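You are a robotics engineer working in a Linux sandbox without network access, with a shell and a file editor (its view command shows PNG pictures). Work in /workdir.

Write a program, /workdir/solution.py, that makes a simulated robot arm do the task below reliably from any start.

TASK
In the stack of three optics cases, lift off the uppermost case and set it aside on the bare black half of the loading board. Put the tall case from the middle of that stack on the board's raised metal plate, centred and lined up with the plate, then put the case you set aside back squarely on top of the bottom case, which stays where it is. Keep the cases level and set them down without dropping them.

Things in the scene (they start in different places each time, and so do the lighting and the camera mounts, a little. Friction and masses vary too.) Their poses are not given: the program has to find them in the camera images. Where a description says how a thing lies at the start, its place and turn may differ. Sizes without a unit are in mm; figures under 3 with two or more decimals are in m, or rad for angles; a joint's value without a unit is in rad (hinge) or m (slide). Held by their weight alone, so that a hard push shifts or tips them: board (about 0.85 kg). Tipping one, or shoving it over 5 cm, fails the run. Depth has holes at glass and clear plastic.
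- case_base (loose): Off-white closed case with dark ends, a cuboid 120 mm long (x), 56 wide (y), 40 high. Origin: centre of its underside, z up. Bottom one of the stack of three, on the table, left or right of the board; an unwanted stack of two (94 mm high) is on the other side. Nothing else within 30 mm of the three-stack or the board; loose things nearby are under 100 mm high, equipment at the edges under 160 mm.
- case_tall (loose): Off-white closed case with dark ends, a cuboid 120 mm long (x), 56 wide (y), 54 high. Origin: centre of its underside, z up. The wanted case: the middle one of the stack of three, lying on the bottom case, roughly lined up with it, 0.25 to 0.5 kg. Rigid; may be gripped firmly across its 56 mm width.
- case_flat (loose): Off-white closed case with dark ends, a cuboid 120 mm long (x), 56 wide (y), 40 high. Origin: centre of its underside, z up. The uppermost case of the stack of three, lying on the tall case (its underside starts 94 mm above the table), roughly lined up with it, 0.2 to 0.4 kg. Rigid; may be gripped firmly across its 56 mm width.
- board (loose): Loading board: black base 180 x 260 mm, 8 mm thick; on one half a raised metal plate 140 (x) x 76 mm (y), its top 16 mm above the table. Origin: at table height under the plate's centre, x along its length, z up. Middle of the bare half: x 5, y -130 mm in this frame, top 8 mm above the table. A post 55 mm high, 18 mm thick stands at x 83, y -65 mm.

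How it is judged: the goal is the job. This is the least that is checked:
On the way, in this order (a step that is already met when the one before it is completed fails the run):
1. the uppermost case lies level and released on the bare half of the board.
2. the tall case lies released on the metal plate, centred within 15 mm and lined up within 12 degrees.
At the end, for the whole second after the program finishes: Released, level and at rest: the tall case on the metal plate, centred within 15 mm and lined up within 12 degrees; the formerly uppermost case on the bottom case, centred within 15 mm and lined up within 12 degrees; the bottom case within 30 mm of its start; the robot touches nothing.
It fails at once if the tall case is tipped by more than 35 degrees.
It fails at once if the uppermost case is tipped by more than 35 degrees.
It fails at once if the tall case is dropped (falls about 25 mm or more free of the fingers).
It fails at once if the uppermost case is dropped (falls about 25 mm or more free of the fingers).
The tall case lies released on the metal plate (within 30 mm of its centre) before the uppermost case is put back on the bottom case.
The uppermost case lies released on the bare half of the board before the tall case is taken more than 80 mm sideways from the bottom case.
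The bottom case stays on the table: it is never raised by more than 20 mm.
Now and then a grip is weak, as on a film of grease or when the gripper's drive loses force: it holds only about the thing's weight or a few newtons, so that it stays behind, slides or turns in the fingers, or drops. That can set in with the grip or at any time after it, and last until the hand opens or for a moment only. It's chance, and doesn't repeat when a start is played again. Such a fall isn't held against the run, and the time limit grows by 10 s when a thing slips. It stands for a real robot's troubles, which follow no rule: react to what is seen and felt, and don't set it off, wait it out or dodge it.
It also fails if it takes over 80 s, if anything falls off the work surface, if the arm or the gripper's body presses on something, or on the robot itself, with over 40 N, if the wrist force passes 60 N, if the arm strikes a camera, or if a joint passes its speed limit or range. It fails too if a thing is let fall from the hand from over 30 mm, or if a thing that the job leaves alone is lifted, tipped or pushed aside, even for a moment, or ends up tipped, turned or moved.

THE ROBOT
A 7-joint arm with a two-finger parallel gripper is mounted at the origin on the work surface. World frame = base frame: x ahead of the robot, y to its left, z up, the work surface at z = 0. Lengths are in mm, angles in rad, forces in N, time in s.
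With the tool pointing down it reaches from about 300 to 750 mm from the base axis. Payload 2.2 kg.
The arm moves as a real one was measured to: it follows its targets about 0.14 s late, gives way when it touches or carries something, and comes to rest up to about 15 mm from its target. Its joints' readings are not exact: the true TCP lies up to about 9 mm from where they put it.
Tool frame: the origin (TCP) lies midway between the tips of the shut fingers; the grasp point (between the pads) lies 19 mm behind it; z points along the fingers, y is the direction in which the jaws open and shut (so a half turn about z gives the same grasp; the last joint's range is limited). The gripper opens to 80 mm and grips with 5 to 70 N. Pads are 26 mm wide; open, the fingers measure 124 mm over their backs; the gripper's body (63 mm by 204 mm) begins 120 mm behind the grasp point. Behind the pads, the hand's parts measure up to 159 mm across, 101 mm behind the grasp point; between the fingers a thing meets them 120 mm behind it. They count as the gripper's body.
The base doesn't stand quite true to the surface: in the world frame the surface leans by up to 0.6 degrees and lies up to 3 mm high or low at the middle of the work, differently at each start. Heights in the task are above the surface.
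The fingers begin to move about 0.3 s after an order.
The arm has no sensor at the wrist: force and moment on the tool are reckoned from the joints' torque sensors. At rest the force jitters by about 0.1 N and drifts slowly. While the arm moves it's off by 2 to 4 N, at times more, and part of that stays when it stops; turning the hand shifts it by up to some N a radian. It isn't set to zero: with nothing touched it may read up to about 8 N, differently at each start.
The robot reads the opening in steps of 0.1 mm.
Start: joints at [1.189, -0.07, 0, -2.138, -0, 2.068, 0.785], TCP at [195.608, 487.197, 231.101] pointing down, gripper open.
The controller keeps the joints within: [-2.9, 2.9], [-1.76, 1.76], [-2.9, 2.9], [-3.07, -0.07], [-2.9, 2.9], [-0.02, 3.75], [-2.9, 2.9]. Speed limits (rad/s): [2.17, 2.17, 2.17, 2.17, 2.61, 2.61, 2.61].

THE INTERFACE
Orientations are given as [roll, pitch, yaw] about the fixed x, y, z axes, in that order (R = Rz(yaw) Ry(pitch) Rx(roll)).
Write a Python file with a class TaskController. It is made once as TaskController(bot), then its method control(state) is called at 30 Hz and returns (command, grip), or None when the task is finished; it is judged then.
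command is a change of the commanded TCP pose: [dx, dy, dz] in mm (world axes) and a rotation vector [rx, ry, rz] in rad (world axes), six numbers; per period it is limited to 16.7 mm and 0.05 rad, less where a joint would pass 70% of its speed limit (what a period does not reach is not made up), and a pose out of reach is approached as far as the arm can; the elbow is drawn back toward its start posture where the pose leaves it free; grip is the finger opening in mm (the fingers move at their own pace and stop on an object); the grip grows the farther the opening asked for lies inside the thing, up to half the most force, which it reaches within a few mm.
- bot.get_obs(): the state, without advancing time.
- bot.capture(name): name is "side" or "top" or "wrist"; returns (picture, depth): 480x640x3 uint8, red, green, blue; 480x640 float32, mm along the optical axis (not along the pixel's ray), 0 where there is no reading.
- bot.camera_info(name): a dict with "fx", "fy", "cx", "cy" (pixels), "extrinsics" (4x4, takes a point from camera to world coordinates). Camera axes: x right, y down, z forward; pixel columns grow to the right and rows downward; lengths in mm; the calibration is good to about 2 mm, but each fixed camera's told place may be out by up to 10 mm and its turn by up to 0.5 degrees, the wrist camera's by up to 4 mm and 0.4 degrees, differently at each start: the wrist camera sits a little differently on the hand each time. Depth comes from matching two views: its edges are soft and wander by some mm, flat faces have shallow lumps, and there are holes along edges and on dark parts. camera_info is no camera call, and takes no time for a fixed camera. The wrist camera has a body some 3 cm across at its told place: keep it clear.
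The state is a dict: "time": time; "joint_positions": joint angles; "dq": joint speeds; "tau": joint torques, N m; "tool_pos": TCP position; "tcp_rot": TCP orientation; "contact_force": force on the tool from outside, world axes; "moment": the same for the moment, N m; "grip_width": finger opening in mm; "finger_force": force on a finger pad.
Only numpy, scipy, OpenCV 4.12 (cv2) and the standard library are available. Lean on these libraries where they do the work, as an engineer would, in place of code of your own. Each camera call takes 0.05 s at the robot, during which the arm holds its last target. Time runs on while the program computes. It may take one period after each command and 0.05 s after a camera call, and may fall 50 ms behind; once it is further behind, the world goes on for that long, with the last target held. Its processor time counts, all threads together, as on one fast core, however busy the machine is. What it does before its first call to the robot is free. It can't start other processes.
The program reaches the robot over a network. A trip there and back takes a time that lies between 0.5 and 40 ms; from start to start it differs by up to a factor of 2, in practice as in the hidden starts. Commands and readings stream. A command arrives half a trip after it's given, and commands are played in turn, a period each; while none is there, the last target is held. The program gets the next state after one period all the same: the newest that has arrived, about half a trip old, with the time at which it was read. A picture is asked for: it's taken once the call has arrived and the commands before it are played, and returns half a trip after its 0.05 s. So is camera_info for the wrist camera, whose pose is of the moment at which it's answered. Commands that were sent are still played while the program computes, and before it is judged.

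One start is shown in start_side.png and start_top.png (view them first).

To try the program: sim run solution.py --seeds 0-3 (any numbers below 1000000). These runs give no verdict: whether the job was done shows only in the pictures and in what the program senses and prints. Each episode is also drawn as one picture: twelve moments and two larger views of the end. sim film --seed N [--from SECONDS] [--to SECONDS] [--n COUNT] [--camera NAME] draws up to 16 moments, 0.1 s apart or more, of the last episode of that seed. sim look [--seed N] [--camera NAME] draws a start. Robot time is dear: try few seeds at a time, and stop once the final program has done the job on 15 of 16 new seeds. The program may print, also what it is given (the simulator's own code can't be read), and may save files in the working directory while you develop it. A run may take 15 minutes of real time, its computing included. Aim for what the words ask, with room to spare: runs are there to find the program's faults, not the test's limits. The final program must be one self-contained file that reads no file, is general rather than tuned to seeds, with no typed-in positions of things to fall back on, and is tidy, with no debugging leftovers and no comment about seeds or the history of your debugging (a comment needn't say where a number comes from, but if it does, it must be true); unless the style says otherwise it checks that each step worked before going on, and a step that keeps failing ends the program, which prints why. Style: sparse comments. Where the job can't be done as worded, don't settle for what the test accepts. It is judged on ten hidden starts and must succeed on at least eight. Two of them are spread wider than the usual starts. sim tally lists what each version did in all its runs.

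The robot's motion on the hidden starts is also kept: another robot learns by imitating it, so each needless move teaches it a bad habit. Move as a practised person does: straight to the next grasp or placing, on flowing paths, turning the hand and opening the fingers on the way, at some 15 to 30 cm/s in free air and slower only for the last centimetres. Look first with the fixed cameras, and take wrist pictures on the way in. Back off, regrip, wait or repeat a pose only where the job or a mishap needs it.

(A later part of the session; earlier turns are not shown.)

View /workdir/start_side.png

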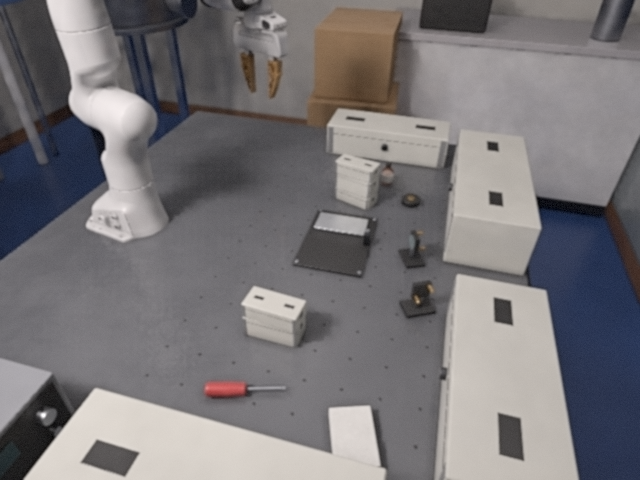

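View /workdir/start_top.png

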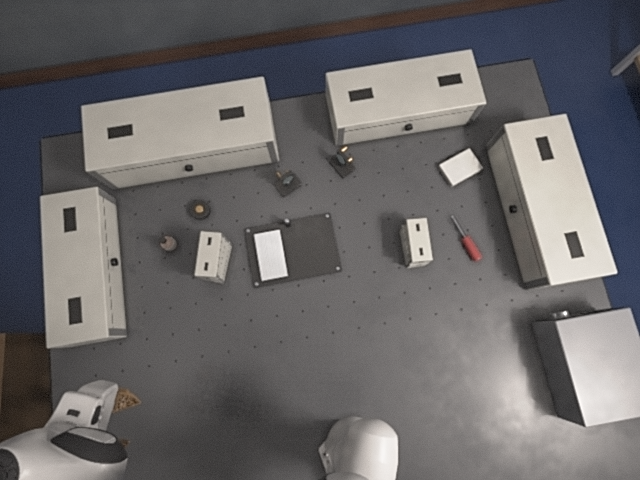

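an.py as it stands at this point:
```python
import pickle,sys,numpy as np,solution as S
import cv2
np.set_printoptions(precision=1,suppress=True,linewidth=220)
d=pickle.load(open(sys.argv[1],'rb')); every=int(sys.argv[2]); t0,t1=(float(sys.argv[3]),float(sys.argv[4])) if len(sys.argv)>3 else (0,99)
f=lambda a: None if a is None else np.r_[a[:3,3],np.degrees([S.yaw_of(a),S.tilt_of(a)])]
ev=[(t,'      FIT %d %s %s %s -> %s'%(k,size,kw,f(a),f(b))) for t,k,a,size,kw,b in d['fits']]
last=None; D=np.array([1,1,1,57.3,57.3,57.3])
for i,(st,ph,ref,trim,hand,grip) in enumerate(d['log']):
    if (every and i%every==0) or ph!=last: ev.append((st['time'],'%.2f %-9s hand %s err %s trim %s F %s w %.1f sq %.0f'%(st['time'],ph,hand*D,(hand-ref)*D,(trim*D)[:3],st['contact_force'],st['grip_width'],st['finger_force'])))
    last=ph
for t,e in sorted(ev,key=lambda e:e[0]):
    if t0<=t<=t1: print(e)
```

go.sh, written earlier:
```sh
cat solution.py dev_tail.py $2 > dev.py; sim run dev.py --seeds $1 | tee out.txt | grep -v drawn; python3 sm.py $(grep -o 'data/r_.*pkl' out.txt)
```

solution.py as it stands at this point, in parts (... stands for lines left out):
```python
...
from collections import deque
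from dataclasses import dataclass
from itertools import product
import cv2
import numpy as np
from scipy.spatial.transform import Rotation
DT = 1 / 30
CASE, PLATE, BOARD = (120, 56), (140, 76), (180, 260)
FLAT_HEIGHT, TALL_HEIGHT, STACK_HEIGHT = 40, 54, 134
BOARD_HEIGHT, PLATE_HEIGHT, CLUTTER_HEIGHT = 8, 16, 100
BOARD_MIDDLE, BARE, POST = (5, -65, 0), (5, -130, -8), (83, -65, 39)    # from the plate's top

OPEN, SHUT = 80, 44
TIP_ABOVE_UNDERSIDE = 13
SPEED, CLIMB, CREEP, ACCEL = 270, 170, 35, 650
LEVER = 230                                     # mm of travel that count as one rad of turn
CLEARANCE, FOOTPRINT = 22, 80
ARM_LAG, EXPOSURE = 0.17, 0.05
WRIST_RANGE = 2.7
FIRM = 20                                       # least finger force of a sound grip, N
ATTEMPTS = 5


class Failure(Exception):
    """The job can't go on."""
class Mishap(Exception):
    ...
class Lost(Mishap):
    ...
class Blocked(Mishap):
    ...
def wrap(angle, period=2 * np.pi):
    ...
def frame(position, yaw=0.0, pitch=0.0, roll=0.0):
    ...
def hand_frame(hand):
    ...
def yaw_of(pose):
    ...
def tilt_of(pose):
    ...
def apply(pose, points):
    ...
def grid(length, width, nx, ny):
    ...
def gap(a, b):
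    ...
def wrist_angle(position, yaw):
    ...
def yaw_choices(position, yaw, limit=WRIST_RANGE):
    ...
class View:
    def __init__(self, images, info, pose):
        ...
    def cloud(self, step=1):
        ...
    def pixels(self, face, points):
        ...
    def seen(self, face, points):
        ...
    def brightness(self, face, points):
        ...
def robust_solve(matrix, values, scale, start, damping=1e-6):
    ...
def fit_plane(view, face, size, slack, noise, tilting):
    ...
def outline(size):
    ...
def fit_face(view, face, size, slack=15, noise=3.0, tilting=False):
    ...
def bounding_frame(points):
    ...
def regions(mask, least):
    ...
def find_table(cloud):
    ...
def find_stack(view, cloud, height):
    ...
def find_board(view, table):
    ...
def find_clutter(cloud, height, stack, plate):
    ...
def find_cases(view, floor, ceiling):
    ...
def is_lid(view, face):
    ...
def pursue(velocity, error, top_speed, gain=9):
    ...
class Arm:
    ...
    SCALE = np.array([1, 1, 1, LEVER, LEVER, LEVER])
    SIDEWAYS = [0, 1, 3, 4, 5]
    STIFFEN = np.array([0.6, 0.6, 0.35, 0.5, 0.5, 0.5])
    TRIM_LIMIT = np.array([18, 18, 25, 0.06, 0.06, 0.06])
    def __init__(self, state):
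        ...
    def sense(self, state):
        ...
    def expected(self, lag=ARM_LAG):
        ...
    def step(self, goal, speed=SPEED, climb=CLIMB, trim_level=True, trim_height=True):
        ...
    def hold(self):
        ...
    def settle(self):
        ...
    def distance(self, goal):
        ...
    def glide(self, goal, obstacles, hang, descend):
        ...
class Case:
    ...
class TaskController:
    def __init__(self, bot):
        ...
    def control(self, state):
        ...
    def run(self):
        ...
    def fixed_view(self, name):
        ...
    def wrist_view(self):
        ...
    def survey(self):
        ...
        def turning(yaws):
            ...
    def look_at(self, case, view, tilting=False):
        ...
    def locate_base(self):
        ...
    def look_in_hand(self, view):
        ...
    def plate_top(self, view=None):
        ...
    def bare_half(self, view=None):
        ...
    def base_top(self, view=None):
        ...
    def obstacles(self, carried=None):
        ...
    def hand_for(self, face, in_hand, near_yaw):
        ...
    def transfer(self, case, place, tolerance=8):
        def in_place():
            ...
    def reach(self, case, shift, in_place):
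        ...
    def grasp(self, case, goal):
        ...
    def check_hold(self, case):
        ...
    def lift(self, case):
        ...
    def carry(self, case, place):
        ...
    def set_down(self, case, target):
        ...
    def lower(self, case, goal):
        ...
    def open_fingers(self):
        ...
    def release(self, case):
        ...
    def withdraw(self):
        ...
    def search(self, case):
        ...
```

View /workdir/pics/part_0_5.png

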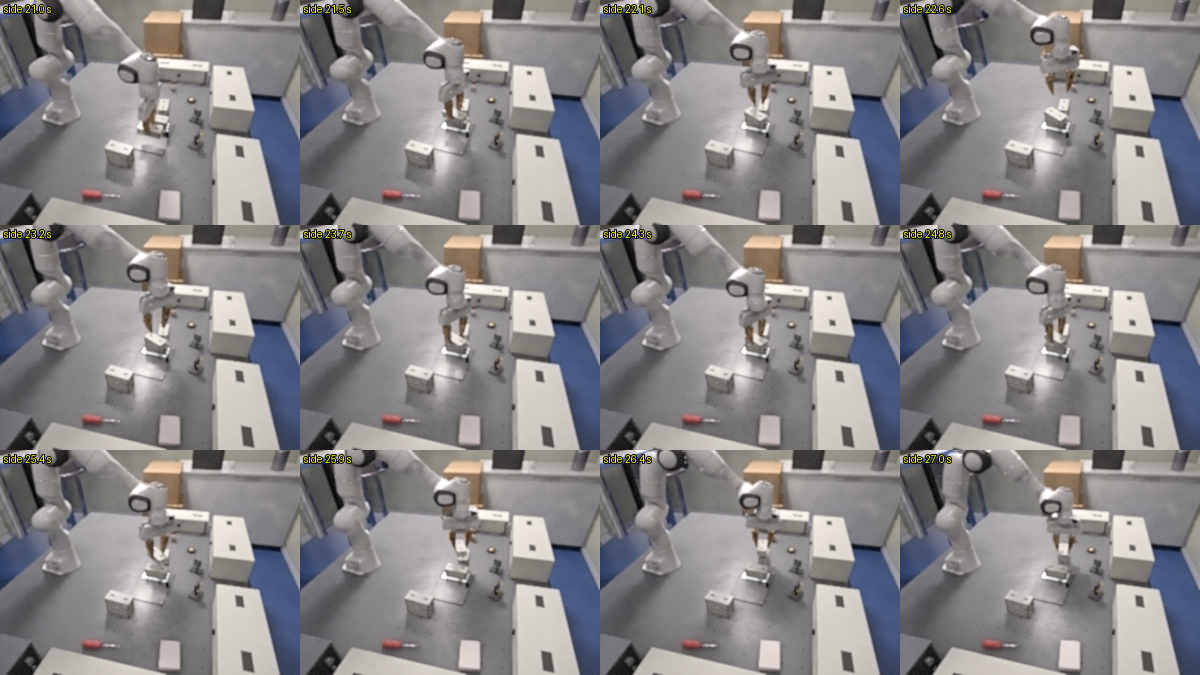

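```bash
cd /workdir; sed -i 's/^WRIST_RANGE = 2.7/WRIST_RANGE = 2.6/' solution.py
cat >> inj.py <<'E'
_sense=Arm.sense
def _s(a,st):
    _sense(a,st)
    if _C.fake and a.time<_C.until+.3 and a.grip==SHUT and a.width<58: a.squeeze=35.
Arm.sense=_s
E
(cat inj.py; echo "PLAN=[('grasp',1,0.0,3,56.15,True),('carry',2,0.55,0.15,60,False)]") > i1.py
(cat inj.py; echo "PLAN=[('carry',1,0.45,0.15,60,False),('carry',3,0.7,3,56.0,True),('lift',4,0,3,56.05,True)]") > i2.py
bash go.sh 7 i1.py; bash go.sh 8 i2.py
```

```text
seed 7: ran (29.72 s, 0.07 s of it while the program computed)
  peaks (forces smoothed over 0.04 s; joint_speed as a share of its limit): {'wrist_N': 9.39, 'joint_speed': 0.45}
  printed:
    inject ('grasp', 1, 0.0, 3, 56.15, True) 4.23
    6.3 s, flat case: it slid in the fingers
    inject ('carry', 2, 0.55, 0.15, 60, False) 15.48
    16.1 s, tall case: it slipped out of the fingers
    Done: the tall case is on the plate and the flat case on the bottom case.
    data/r_533_-281.pkl
    tall case [ 0.9  0.4 54.3] 0.0
    flat case [ 1.4  0.6 39.2] -0.0
1 run
data/r_533_-281.pkl T 28.4 vmax 296 q7 0.97 G1.0 R8.8 G10.8 R1.1 G2.5 G3.3 R2.2 G2.0 R4.7 nofit [(20.3, 140, 'slack'), (26.5, 120, 'slack')]
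seed 8: ran (24.39 s, 0.13 s of it while the program computed)
  peaks (forces smoothed over 0.04 s; joint_speed as a share of its limit): {'wrist_N': 5.6, 'joint_speed': 0.37}
  printed:
    inject ('carry', 1, 0.45, 0.15, 60, False) 4.85
    5.5 s, flat case: it slipped out of the fingers
    inject ('carry', 3, 0.7, 3, 56.0, True) 16.43
    18.8 s, tall case: it can't be seen after letting go
    Stopped: the tall case can't be found lying upright
    data/r_570_291.pkl
    tall case [ 0.5 -0.7 43.2] -0.1
    flat case [ -97.4 -396.8    8.2] -10.2
1 run
data/r_570_291.pkl T 23.0 vmax 313 q7 1.21 G1.4 G2.3 R0.6 G7.6 R58.9 nofit [(9.6, 140, 'slack'), (17.2, 120, 'slack'), (18.3, 120, 'slack'), (18.8, 120, 'slack')]
```

```bash
cd /workdir; python3 an.py data/r_533_-281.pkl 2 4.8 7.2| cut -c1-180; python3 an.py data/r_570_291.pkl 4 16.2 23| cut -c1-180; sim film --seed 8 --from 16 --to 20 --n 12 --camera wrist
```

View /workdir/pics/part_0_8.png

```text
4.83 lift      hand [ 535.3 -283.   105.8    0.3   -0.4   34.5] err [ 2.6  0.9 -4.4  0.3 -0.4 -0.2] trim [0.8 0.  3.6] F [ 0.7 -2.2  2.5] w 57.4 sq 35
4.90 lift      hand [ 535.7 -282.4  106.2    0.4   -0.6   34.5] err [ 3.1  1.4 -7.5  0.4 -0.6 -0.2] trim [ 0.3 -0.2  4.2] F [ 0.4 -3.   1.3] w 56.5 sq 35
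4.97 lift      hand [ 535.8 -282.6  106.8    0.3   -0.6   34.7] err [  3.2   1.3 -13.4   0.3  -0.6  -0. ] trim [-0.2 -0.4  4.7] F [ 0.6 -3.2  0.4] w 56.3 sq 35
5.03 lift      hand [ 535.9 -283.2  108.3    0.2   -0.5   35. ] err [  3.3   0.7 -20.8   0.2  -0.5   0.3] trim [-0.8 -0.6  5.2] F [ 0.9 -3.5 -0.3] w 56.2 sq 35
5.10 lift      hand [ 535.7 -283.8  111.5    0.    -0.4   35.3] err [  3.1   0.1 -25.1   0.   -0.4   0.6] trim [-1.3 -0.6  5.5] F [ 0.7 -1.5 -1.2] w 56.2 sq 35
5.13 lower     hand [ 534.9 -284.3  119.5   -0.1   -0.4   35.5] err [  1.8  -0.6 -19.7  -0.1  -0.3   0.7] trim [-1.5 -0.6  5.5] F [ 0.4 -2.8 -0.8] w 56.2 sq 35
      FIT 3 (120, 56) {'slack': 45, 'tilting': True} [ 532.6 -284.7  145.4   35.7    0.4] -> [ 533.1 -284.7  137.3   35.     0.6]
5.22 lower     hand [ 534.7 -284.4  123.1   -0.2   -0.4   35.5] err [  1.1  -0.9 -18.1  -0.2  -0.3   0.6] trim [-1.7 -0.5  5.5] F [-0.4 -4.5 -0.9] w 56.2 sq 35
5.29 lower     hand [ 534.5 -284.3  130.    -0.3   -0.6   35.5] err [  0.4  -1.1 -12.9  -0.3  -0.4   0.4] trim [-2.  -0.5  5.5] F [ 0.2 -4.1 -0.9] w 56.2 sq 35
5.36 lower     hand [ 534.4 -283.8  136.2   -0.2   -0.8   35.5] err [-0.  -0.7 -5.4 -0.2 -0.5  0.3] trim [-2.2 -0.4  5.7] F [ 0.3 -3.8  0.7] w 56.2 sq 35
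5.42 lower     hand [ 534.3 -282.8  140.8   -0.2   -0.9   35.4] err [-0.2  0.2  3.4 -0.2 -0.6  0.3] trim [-2.3 -0.5  6. ] F [ 1.7 -2.3 -1. ] w 56.2 sq 35
5.49 lower     hand [ 534.5 -281.9  143.    -0.1   -1.    35.4] err [-0.1  1.1 11.6 -0.1 -0.7  0.2] trim [-2.4 -0.6  6. ] F [-0.1 -1.7 -0.6] w 56.2 sq 35
5.56 lower     hand [ 534.6 -281.1  142.4   -0.1   -0.9   35.4] err [-0.1  1.8 15.9 -0.1 -0.6  0.3] trim [-2.4 -0.9  5.7] F [-0.6 -2.1 -0.7] w 56.2 sq 35
5.62 lower     hand [ 534.4 -280.3  140.6    0.1   -0.9   35.4] err [-0.3  2.7 17.4  0.1 -0.6  0.3] trim [-2.4 -1.3  5.4] F [ 0.9 -3.7  0.4] w 56.2 sq 35
5.69 lower     hand [ 533.7 -279.7  137.4    0.3   -0.7   35.5] err [-0.9  3.3 16.5  0.3 -0.4  0.3] trim [-2.2 -1.9  5.4] F [ 2.2 -2.5  1.2] w 56.2 sq 35
5.76 lower     hand [ 534.3 -280.5  134.6    0.2   -0.7   35.5] err [-0.3  2.5 16.1  0.2 -0.4  0.3] trim [-2.1 -2.4  5.4] F [-1.1 -1.2 14.6] w 56.2 sq 35
5.79 open_fingers hand [ 535.7 -282.6  135.    -0.2   -0.7   35.4] err [ 1.   0.3  0.1 -0.2 -0.4  0.2] trim [-1.3 -1.4  0. ] F [-0.6 -1.7 10. ] w 56.2 sq 35
      FIT 4 (120, 56) {'slack': 45, 'tilting': True} [ 532.8 -282.5  157.4   35.     0.7] -> [ 534.2 -286.6  136.8   35.1    1.1]
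5.88 open_fingers hand [ 535.9 -282.8  134.9   -0.2   -0.8   35.4] err [ 1.2  0.2  0.1 -0.2 -0.5  0.2] trim [-1.3 -1.4  0. ] F [-0.1 -0.9  7.4] w 56.2 sq 4
5.94 open_fingers hand [ 536.2 -282.9  135.3   -0.3   -0.7   35.3] err [ 1.5  0.   0.4 -0.3 -0.4  0.2] trim [-1.3 -1.4  0. ] F [-1.4 -1.9  4.7] w 56.2 sq 2
6.01 open_fingers hand [ 536.5 -282.5  135.3   -0.3   -0.7   35.3] err [ 1.8  0.4  0.5 -0.3 -0.4  0.2] trim [-1.3 -1.4  0. ] F [-0.8 -2.6  5.7] w 56.2 sq 3
6.08 open_fingers hand [ 536.5 -282.6  135.3   -0.4   -0.5   35.3] err [ 1.8  0.4  0.4 -0.4 -0.2  0.1] trim [-1.3 -1.4  0. ] F [-1.1 -2.3  5.7] w 56.2 sq 3
6.14 open_fingers hand [ 536.5 -282.6  135.3   -0.4   -0.5   35.3] err [ 1.8  0.3  0.4 -0.4 -0.2  0.1] trim [-1.3 -1.4  0. ] F [-1.  -2.5  5.6] w 56.2 sq 3
6.21 open_fingers hand [ 536.5 -282.5  135.2   -0.4   -0.5   35.3] err [ 1.8  0.4  0.3 -0.4 -0.2  0.1] trim [-1.3 -1.4  0. ] F [-1.2 -1.5  5.2] w 59.5 sq 2
6.28 reach     hand [ 536.8 -281.6  134.7   -0.3   -0.5   35.3] err [ 2.1  1.4 -0.9 -0.3 -0.3  0.1] trim [-1.5 -1.5  0. ] F [-0.4 -2.   5.4] w 65.3 sq 2
      FIT 5 (120, 56) {'slack': 20, 'tilting': True} [ 535.6 -287.2  136.9   35.     0.8] -> [ 538.3 -290.6  137.7   35.1    3.5]
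      FIT 6 (120, 56) {'slack': 20, 'tilting': np.True_} [ 538.3 -290.6  137.7   35.1    3.5] -> [ 539.5 -292.3  138.1   35.     5.1]
6.45 reach     hand [ 536.9 -281.4  134.6   -0.2   -0.6   35.3] err [ 2.2  1.6 -4.6 -0.2 -0.3  0.2] trim [-1.8 -1.8  0.1] F [-0.2 -2.7  4.3] w 79.0 sq 1
6.52 reach     hand [ 536.8 -281.5  134.5   -0.2   -0.6   35.3] err [  2.1   1.5 -11.2  -0.2  -0.3   0.2] trim [-2.2 -2.   0.2] F [ 0.3 -2.5  4.3] w 79.8 sq 1
6.58 reach     hand [ 536.5 -281.6  135.    -0.1   -0.6   35.3] err [  1.5   2.  -18.7  -0.1  -0.3   0.2] trim [-2.5 -2.3  0.4] F [ 0.4 -2.3  3.2] w 79.9 sq 1
6.65 reach     hand [ 535.5 -281.7  137.     0.1   -0.4   35.4] err [ -1.1   5.  -21.9   0.1  -0.2   0.3] trim [-2.7 -2.5  0.7] F [ 3.1 -2.2  1.3] w 80.0 sq 0
6.72 reach     hand [ 535.  -282.8  140.9    0.2   -0.2   35.4] err [ -3.1   6.8 -20.3   0.2  -0.2   0.3] trim [-2.7 -2.6  0.7] F [ 1.1 -1.9 -2.4] w 80.0 sq 0
6.78 reach     hand [ 535.6 -285.   146.2    0.2   -0.2   35.3] err [ -3.2   6.  -14.4   0.2  -0.1   0.3] trim [-2.8 -2.5  0.7] F [ 0.5 -2.6 -0.8] w 80.0 sq 0
6.85 reach     hand [ 536.9 -287.5  151.6    0.1   -0.2   35.2] err [-2.2  4.1 -5.6  0.1 -0.2  0.2] trim [-2.7 -2.6  0.7] F [ 0.8 -2.8  0.9] w 80.0 sq 0
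6.92 reach     hand [ 538.3 -289.8  155.3   -0.1   -0.3   35.1] err [-1.   2.2  4.4 -0.1 -0.3  0.1] trim [-2.6 -2.7  1.8] F [ 0.6 -3.8  0.7] w 80.0 sq 0
6.98 reach     hand [ 538.8 -291.   156.4   -0.2   -0.4   35. ] err [-0.6  1.1 14.8 -0.2 -0.4  0.1] trim [-2.6 -2.8  2.5] F [ 0.3 -4.7  1.3] w 80.0 sq 0
7.05 reach     hand [ 538.4 -291.2  155.4   -0.1   -0.3   35. ] err [-1.1  1.  24.4 -0.1 -0.3  0.1] trim [-2.5 -2.8  2.6] F [-0.  -3.9  0.8] w 80.0 sq 0
7.12 reach     hand [ 537.8 -290.8  152.     0.1   -0.2   35. ] err [-1.7  1.4 28.8  0.1 -0.2  0. ] trim [-2.3 -3.   2.6] F [ 1.5 -3.9  2.8] w 80.0 sq 0
7.18 reach     hand [ 537.9 -290.8  145.4    0.2   -0.1   35. ] err [-1.6  1.5 27.1  0.2 -0.1  0. ] trim [-2.  -3.3  2.6] F [ 0.5 -2.   1.8] w 80.0 sq 0
16.23 carry     hand [572.  247.4  83.9  -0.8   0.6  15.7] err [ 0.  47.3 -5.5 -0.8  0.5  1.7] trim [-3.4 -1.2 10.6] F [-3.7  6.7 -2.7] w 54.3 sq 35
16.37 carry     hand [575.  209.9  83.3  -0.9   0.8  14.3] err [ 2.5 45.4 -6.  -0.9  0.6  1.7] trim [-2.6 -0.9 12.6] F [-3.2  6.6 -2.8] w 54.3 sq 35
16.50 carry     hand [577.4 169.6  86.   -0.8   0.9  12.8] err [ 4.3 40.7 -3.4 -0.8  0.7  1.5] trim [-1.9 -0.7 14.1] F [-1.9  6.  -4.9] w 54.3 sq 35
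16.63 carry     hand [577.1 133.1  89.2  -0.8   0.9  11.5] err [ 3.4 39.9 -0.2 -0.8  0.7  1.5] trim [-1.4 -0.5 14.6] F [-2.4  5.7 -2.3] w 54.3 sq 35
      FIT 17 (120, 56) {'slack': 45, 'tilting': True} [574.5 123.8 132.5  11.4   1.1] -> [574.5 123.8 132.5  11.3   1.2]
      FIT 17 (140, 76) {'slack': 7} [572.7  12.   17.2   7.3   0. ] -> [573.4  14.2  20.3   6.4   0. ]
16.82 carry     hand [575.1  90.7  90.5  -0.8   1.1   9.8] err [ 0.4 30.7  4.6 -0.8  0.8  1.4] trim [-1.1 -0.4 14.2] F [-3.2  4.9 -1.7] w 55.9 sq 35
      FIT 18 (120, 56) {'slack': 45, 'tilting': True} [573.6  74.  132.9   9.2   1.1] -> [572.5  73.5 110.7   8.9   0.9]
      FIT 18 (140, 76) {'slack': 7} [573.4  14.2  20.3   6.4   0. ] -> [573.8  15.5  19.8   6.7   0. ]
17.01 carry     hand [577.6  57.4  90.   -0.7   0.7   8.3] err [ 1.9 22.2  9.9 -0.7  0.1  0.9] trim [-0.9 -0.3 13.4] F [-2.5  5.5  1. ] w 56.0 sq 35
17.14 carry     hand [578.   37.1  88.8  -0.7   0.8   7.4] err [ 1.4 16.9 10.5 -0.7 -0.3  0.5] trim [-0.7 -0.3 11.5] F [-2.7  7.9  1.5] w 56.0 sq 35
      FIT 19 (120, 56) {'slack': 45, 'tilting': True} [574.6  33.3 109.    7.2   0.9] -> None
      FIT 19 (140, 76) {'slack': 7} [573.8  15.5  19.8   6.7   0. ] -> [574.   14.9  19.3   6.9   0. ]
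17.26 lower     hand [577.3  23.1  87.7  -0.7   1.    6.9] err [ 0.4  6.3 11.5 -0.7 -0.3  0. ] trim [-0.7 -0.3 10.1] F [-2.2  6.5  0. ] w 56.0 sq 35
17.32 lower     hand [576.7  18.2  87.1  -0.7   1.    6.7] err [-0.3  2.7 16.  -0.7 -0.2 -0.2] trim [-0.7 -0.3  8.7] F [-2.4  5.9  1.6] w 56.0 sq 35
17.46 lower     hand [575.3  14.4  83.   -0.6   1.3   6.7] err [-1.8 -0.3 20.5 -0.6  0.  -0.3] trim [-0.4  0.5  5.8] F [-4.7  7.1  2.9] w 56.0 sq 35
17.59 lower     hand [575.5  14.4  73.2  -0.5   1.5   6.8] err [-1.6 -0.1 15.3 -0.5  0.2 -0.1] trim [0.1 0.8 5.8] F [-3.7  6.3  1.1] w 56.0 sq 35
17.73 lower     hand [575.9  14.5  63.   -0.5   1.6   6.9] err [-1.2  0.1  9.8 -0.5  0.3 -0.1] trim [0.6 0.8 4.6] F [-3.5  6.9  0.4] w 56.0 sq 35
17.86 lower     hand [576.6  14.1  56.5  -0.4   1.6   6.9] err [-0.5 -0.3  8.  -0.4  0.3 -0. ] trim [0.9 0.9 4.3] F [-2.4  5.4  2.4] w 56.0 sq 35
17.99 lower     hand [577.4  13.6  52.6  -0.3   1.4   6.9] err [ 0.3 -0.8  8.7 -0.3  0.1 -0. ] trim [0.9 0.9 4.3] F [-2.4  5.9  1.6] w 56.0 sq 35
18.12 lower     hand [577.9  13.5  49.1  -0.2   1.4   6.9] err [ 0.8 -0.9  9.9 -0.2  0.1 -0. ] trim [0.9 0.9 4.3] F [-2.4  6.3  1.7] w 56.0 sq 35
18.23 open_fingers hand [578.   13.9  44.1  -0.2   1.4   6.9] err [ 0.9 -0.6 -2.  -0.2  0.1 -0. ] trim [0.5 0.6 0. ] F [-1.2  6.4  1. ] w 56.0 sq 35
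      FIT 20 (120, 56) {'slack': 45, 'tilting': True} [575.   14.4  66.3   6.8   0.3] -> None
18.32 open_fingers hand [578.   13.9  43.1  -0.2   1.4   6.9] err [ 0.9 -0.5 -3.  -0.2  0.1 -0. ] trim [0.5 0.6 0. ] F [-1.7  6.8  0.2] w 56.0 sq 0
18.45 open_fingers hand [577.7  13.8  42.   -0.2   1.4   6.9] err [ 0.6 -0.6 -4.  -0.2  0.1 -0.1] trim [0.5 0.6 0. ] F [-1.3  6.6  0.9] w 56.0 sq 0
18.58 open_fingers hand [577.7  13.7  42.   -0.1   1.4   6.8] err [ 0.6 -0.8 -4.  -0.1  0.1 -0.1] trim [0.5 0.6 0. ] F [-1.1  6.5  1.3] w 56.0 sq 0
18.72 search    hand [577.7  13.8  41.9  -0.    1.4   6.8] err [ 0.6 -0.6 -4.8 -0.   0.1 -0.1] trim [0.5 0.6 0.3] F [-1.5  6.3  1.2] w 65.2 sq 0
      FIT 21 (120, 56) {'slack': 20, 'tilting': True} [574.7  14.3  62.5   6.8   0.2] -> None
18.90 search    hand [577.7  14.1  42.   -0.    1.4   6.8] err [  0.6  -0.3 -14.9  -0.    0.1  -0.1] trim [0.3 0.8 1.7] F [-2.4  6.6  1. ] w 79.2 sq 0
19.03 search    hand [578.9  14.9  46.1   0.    1.2   6.9] err [  1.8   0.4 -31.5   0.   -0.1  -0. ] trim [-0.1  0.7  3. ] F [-2.6  4.3 -0.9] w 80.0 sq 0
19.17 search    hand [578.9  15.7  61.6   0.2   1.3   6.9] err [  1.8   1.3 -38.6   0.2  -0.   -0. ] trim [-0.7  0.4  3. ] F [-2.7  6.6 -0.1] w 80.0 sq 0
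19.30 search    hand [579.2  16.2  87.1   0.4   1.2   6.8] err [  9.3   2.6 -35.8   0.4   0.1  -0.1] trim [-1.4 -0.2  3. ] F [-2.1  6.1  0.7] w 80.0 sq 0
      FIT 22 (120, 56) {'slack': 35, 'tilting': True} [ 595.8 -116.    52.5    6.9    0. ] -> [ 594.6 -115.5   52.5    7.     0.6]
      FIT 22 (120, 56) {'slack': 35, 'tilting': True} [574.7 121.7  57.8   8.1   0. ] -> [566.6 120.1  57.9   8.8   0.5]
19.48 search    hand [574.8  16.  123.3   0.7   0.8   6.7] err [ 23.4   4.6 -22.3   0.7   0.2  -0.2] trim [-2.1 -0.7  3. ] F [-2.7  7.6  2.4] w 80.0 sq 0
19.62 search    hand [565.7  14.5 141.8   0.7   0.6   6.7] err [ 32.1   5.2 -26.5   0.7   0.3  -0.2] trim [-2.1 -0.7  3. ] F [-3.6  9.4  0.8] w 80.0 sq 0
19.75 search    hand [548.4  12.3 158.8   0.7   0.5   6.7] err [ 22.1   3.8 -26.6   0.7   0.5  -0.2] trim [-1.9 -0.6  3. ] F [-2.5  5.8  0.5] w 80.0 sq 0
      FIT 23 (120, 56) {'slack': 35, 'tilting': True} [ 595.7 -116.    52.5    6.8    0. ] -> [ 595.2 -116.5   52.5    7.     0.5]
      FIT 23 (120, 56) {'slack': 35, 'tilting': True} [566.2 119.   57.9   9.2   0. ] -> [565.9 119.1  57.8   8.7   0.6]
19.94 search    hand [527.9  11.2 191.    0.8  -0.3   6.8] err [ 3.2  2.4 -0.7  0.8 -0.3 -0.1] trim [-2.6 -1.1  3. ] F [-3.5  5.6  1.1] w 80.0 sq 0
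      FIT 24 (120, 56) {'slack': 35, 'tilting': True} [566.1 118.7  57.8   8.4   0. ] -> [565.8 119.1  57.9   8.3   0.7]
      FIT 24 (120, 56) {'slack': 35, 'tilting': True} [ 596.  -116.4   52.5    6.6    0. ] -> [ 594.8 -116.7   52.5    7.     0.6]
20.12 search    hand [525.   11.4 195.4   0.7  -0.5   7. ] err [ 9.4 -3.1  2.5  0.7 -0.5  0.1] trim [-2.8 -2.   1.8] F [-3.3  6.2  2. ] w 80.0 sq 0
20.26 search    hand [520.9  14.2 191.7   0.7   0.    7.4] err [ 23.7 -12.6  -1.5   0.7   0.    0.5] trim [-3.  -2.9  1.4] F [-0.8  5.3  0.6] w 80.0 sq 0
20.39 search    hand [509.3  23.  186.7   0.7   0.8   7.5] err [ 37.4 -21.2  -6.6   0.7   0.8   0.6] trim [-2.8 -2.7  3. ] F [-0.9  3.   0.3] w 80.0 sq 0
20.52 search    hand [488.7  38.3 187.1   0.6   1.2   7.4] err [ 36.2 -19.3  -6.1   0.6   1.2   0.5] trim [-2.1 -2.   5.3] F [-2.4  5.6 -0.7] w 80.0 sq 0
      FIT 25 (120, 56) {'slack': 35, 'tilting': True} [560.3 283.7  40.9  19.3   0. ] -> [571.6 285.7  41.   18.8   0.7]
      FIT 25 (120, 56) {'slack': 35, 'tilting': True} [566.8 120.4  58.6   8.5   0. ] -> [565.4 119.9  58.5   8.7   0.7]
      FIT 25 (120, 56) {'slack': 35, 'tilting': True} [ 596.7 -116.5   53.2    7.1    0. ] -> [ 595.8 -116.2   53.1    6.8    0.6]
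20.71 search    hand [458.4  59.5 195.    0.1   0.6   7.6] err [17.5 -6.1  1.7  0.1  0.6  0.7] trim [-1.6 -1.5  5.8] F [-3.5  7.5  1.4] w 80.0 sq 0
      FIT 26 (120, 56) {'slack': 35, 'tilting': True} [556.1 280.4  40.9  20.4   0. ] -> [572.  285.8  41.   19.8   0.5]
      FIT 26 (120, 56) {'slack': 35, 'tilting': True} [559.2 119.9  58.6   7.8   0. ] -> [564.8 119.9  58.7   8.7   0.1]
      FIT 26 (120, 56) {'slack': 35, 'tilting': True} [ 590.3 -119.3   53.2    6.4    0. ] -> [ 596.1 -116.2   53.2    6.5    0.6]
20.90 search    hand [440.6  65.  198.2  -0.1   0.2   7.6] err [ 5.7  0.7  5.  -0.1  0.2  0.7] trim [-1.8 -1.5  4.2] F [-2.1  7.5  2.5] w 80.0 sq 0
21.03 search    hand [435.6  63.4 195.3  -0.1   0.5   7.5] err [ 3.3 11.5  2.  -0.1  0.5  0.6] trim [-1.4 -0.9  3.1] F [-3.4  6.6  2. ] w 80.0 sq 0
21.17 search    hand [434.3  58.  192.1   0.1   0.7   6.8] err [ 0.3 29.2 -1.2  0.1  0.7 -0.2] trim [-1.6 -0.7  3.1] F [-2.3  6.3  0.5] w 80.0 sq 0
21.30 search    hand [435.5  42.1 191.    0.4   0.6   6.3] err [-4.7 46.3 -2.3  0.4  0.6 -0.7] trim [-1.5 -0.6  3.8] F [-3.5  8.6  1. ] w 80.0 sq 0
21.43 search    hand [439.3  -3.5 191.5   0.5   0.3   6.3] err [-7.1 31.  -1.7  0.5  0.3 -0.6] trim [-1.1 -0.5  4.5] F [-2.5  7.7  2.9] w 80.0 sq 0
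21.62 search    hand [440.5 -31.1 193.3   0.6  -0.1   6.1] err [-10.5  24.9   0.    0.6  -0.1  -0.8] trim [-0.8 -0.3  4.8] F [-3.8  6.2  0.1] w 80.0 sq 0
21.75 search    hand [444.1 -48.6 196.8   0.6  -0.5   6.2] err [-9.2 19.   3.5  0.6 -0.5 -0.7] trim [-0.8 -0.3  4. ] F [-2.6  5.8  2.6] w 80.0 sq 0
      FIT 28 (120, 56) {'slack': 35, 'tilting': True} [552.  116.5  57.2   8.6   0. ] -> [564.4 118.2  57.3   8.4   0.6]
      FIT 28 (120, 56) {'slack': 35, 'tilting': True} [ 580.1 -119.9   52.     8.2    0. ] -> [ 594.2 -117.7   52.     7.3    1.3]
21.93 search    hand [449.2 -61.4 196.8   0.5  -0.5   6.3] err [-8.6  8.2  3.5  0.5 -0.5 -0.6] trim [-0.4 -0.9  2.7] F [-4.2  4.9  1.8] w 80.0 sq 0
22.07 search    hand [452.5 -64.8 194.7   0.5  -0.3   6.4] err [-19.1  -0.1   1.4   0.5  -0.3  -0.6] trim [ 0.8 -2.7  2. ] F [-3.6  5.6  1.7] w 80.0 sq 0
22.20 search    hand [461.7 -65.6 194.7   0.2  -0.2   6.5] err [-32.8 -12.8   1.4   0.2  -0.2  -0.4] trim [ 1.4 -3.3  1.6] F [-4.9  4.9  1.8] w 80.0 sq 0
22.33 search    hand [480.4 -61.2 196.6  -0.4  -0.5   7.4] err [-44.2 -26.4   3.3  -0.4  -0.5   0.5] trim [ 1.2 -2.9  0.7] F [-4.1  6.   1.5] w 80.0 sq 0
22.47 search    hand [508.7 -47.7 197.8  -0.8  -0.9   7.7] err [-46.8 -31.4   4.5  -0.8  -0.9   0.8] trim [ 0.9 -2.2 -0.7] F [-2.6  5.2  1.4] w 80.0 sq 0
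      FIT 29 (120, 56) {'slack': 35, 'tilting': True} [565.6 118.3  57.2   8.7   0. ] -> [565.5 118.5  57.2   8.5   0.9]
      FIT 29 (120, 56) {'slack': 35, 'tilting': True} [ 594.5 -117.8   52.2    6.3    0. ] -> [ 594.7 -117.4   52.2    7.     0.5]
22.66 search    hand [549.3 -19.7 193.2  -0.7  -0.6   7.8] err [-32.9 -19.5  -0.   -0.7  -0.6   0.9] trim [ 0.7 -1.6 -1.3] F [-3.4  6.4  1.8] w 80.0 sq 0
22.79 search    hand [572.1  -5.9 190.   -0.6  -0.3   7.7] err [-29.  -17.1  -3.3  -0.6  -0.3   0.8] trim [ 0.6 -1.4 -0.5] F [-3.3  4.9  1.1] w 80.0 sq 0
22.93 search    hand [591.9   4.3 190.   -0.6  -0.3   7.7] err [-19.6 -13.2  -3.3  -0.6  -0.3   0.8] trim [ 0.4 -1.   0.6] F [-3.   6.4  0.7] w 80.0 sq 0
picture: /workdir/pics/part_1_8.png
```

```text
The path /workdir/pics/part_0_8.png does not exist. Please provide a valid path.
```

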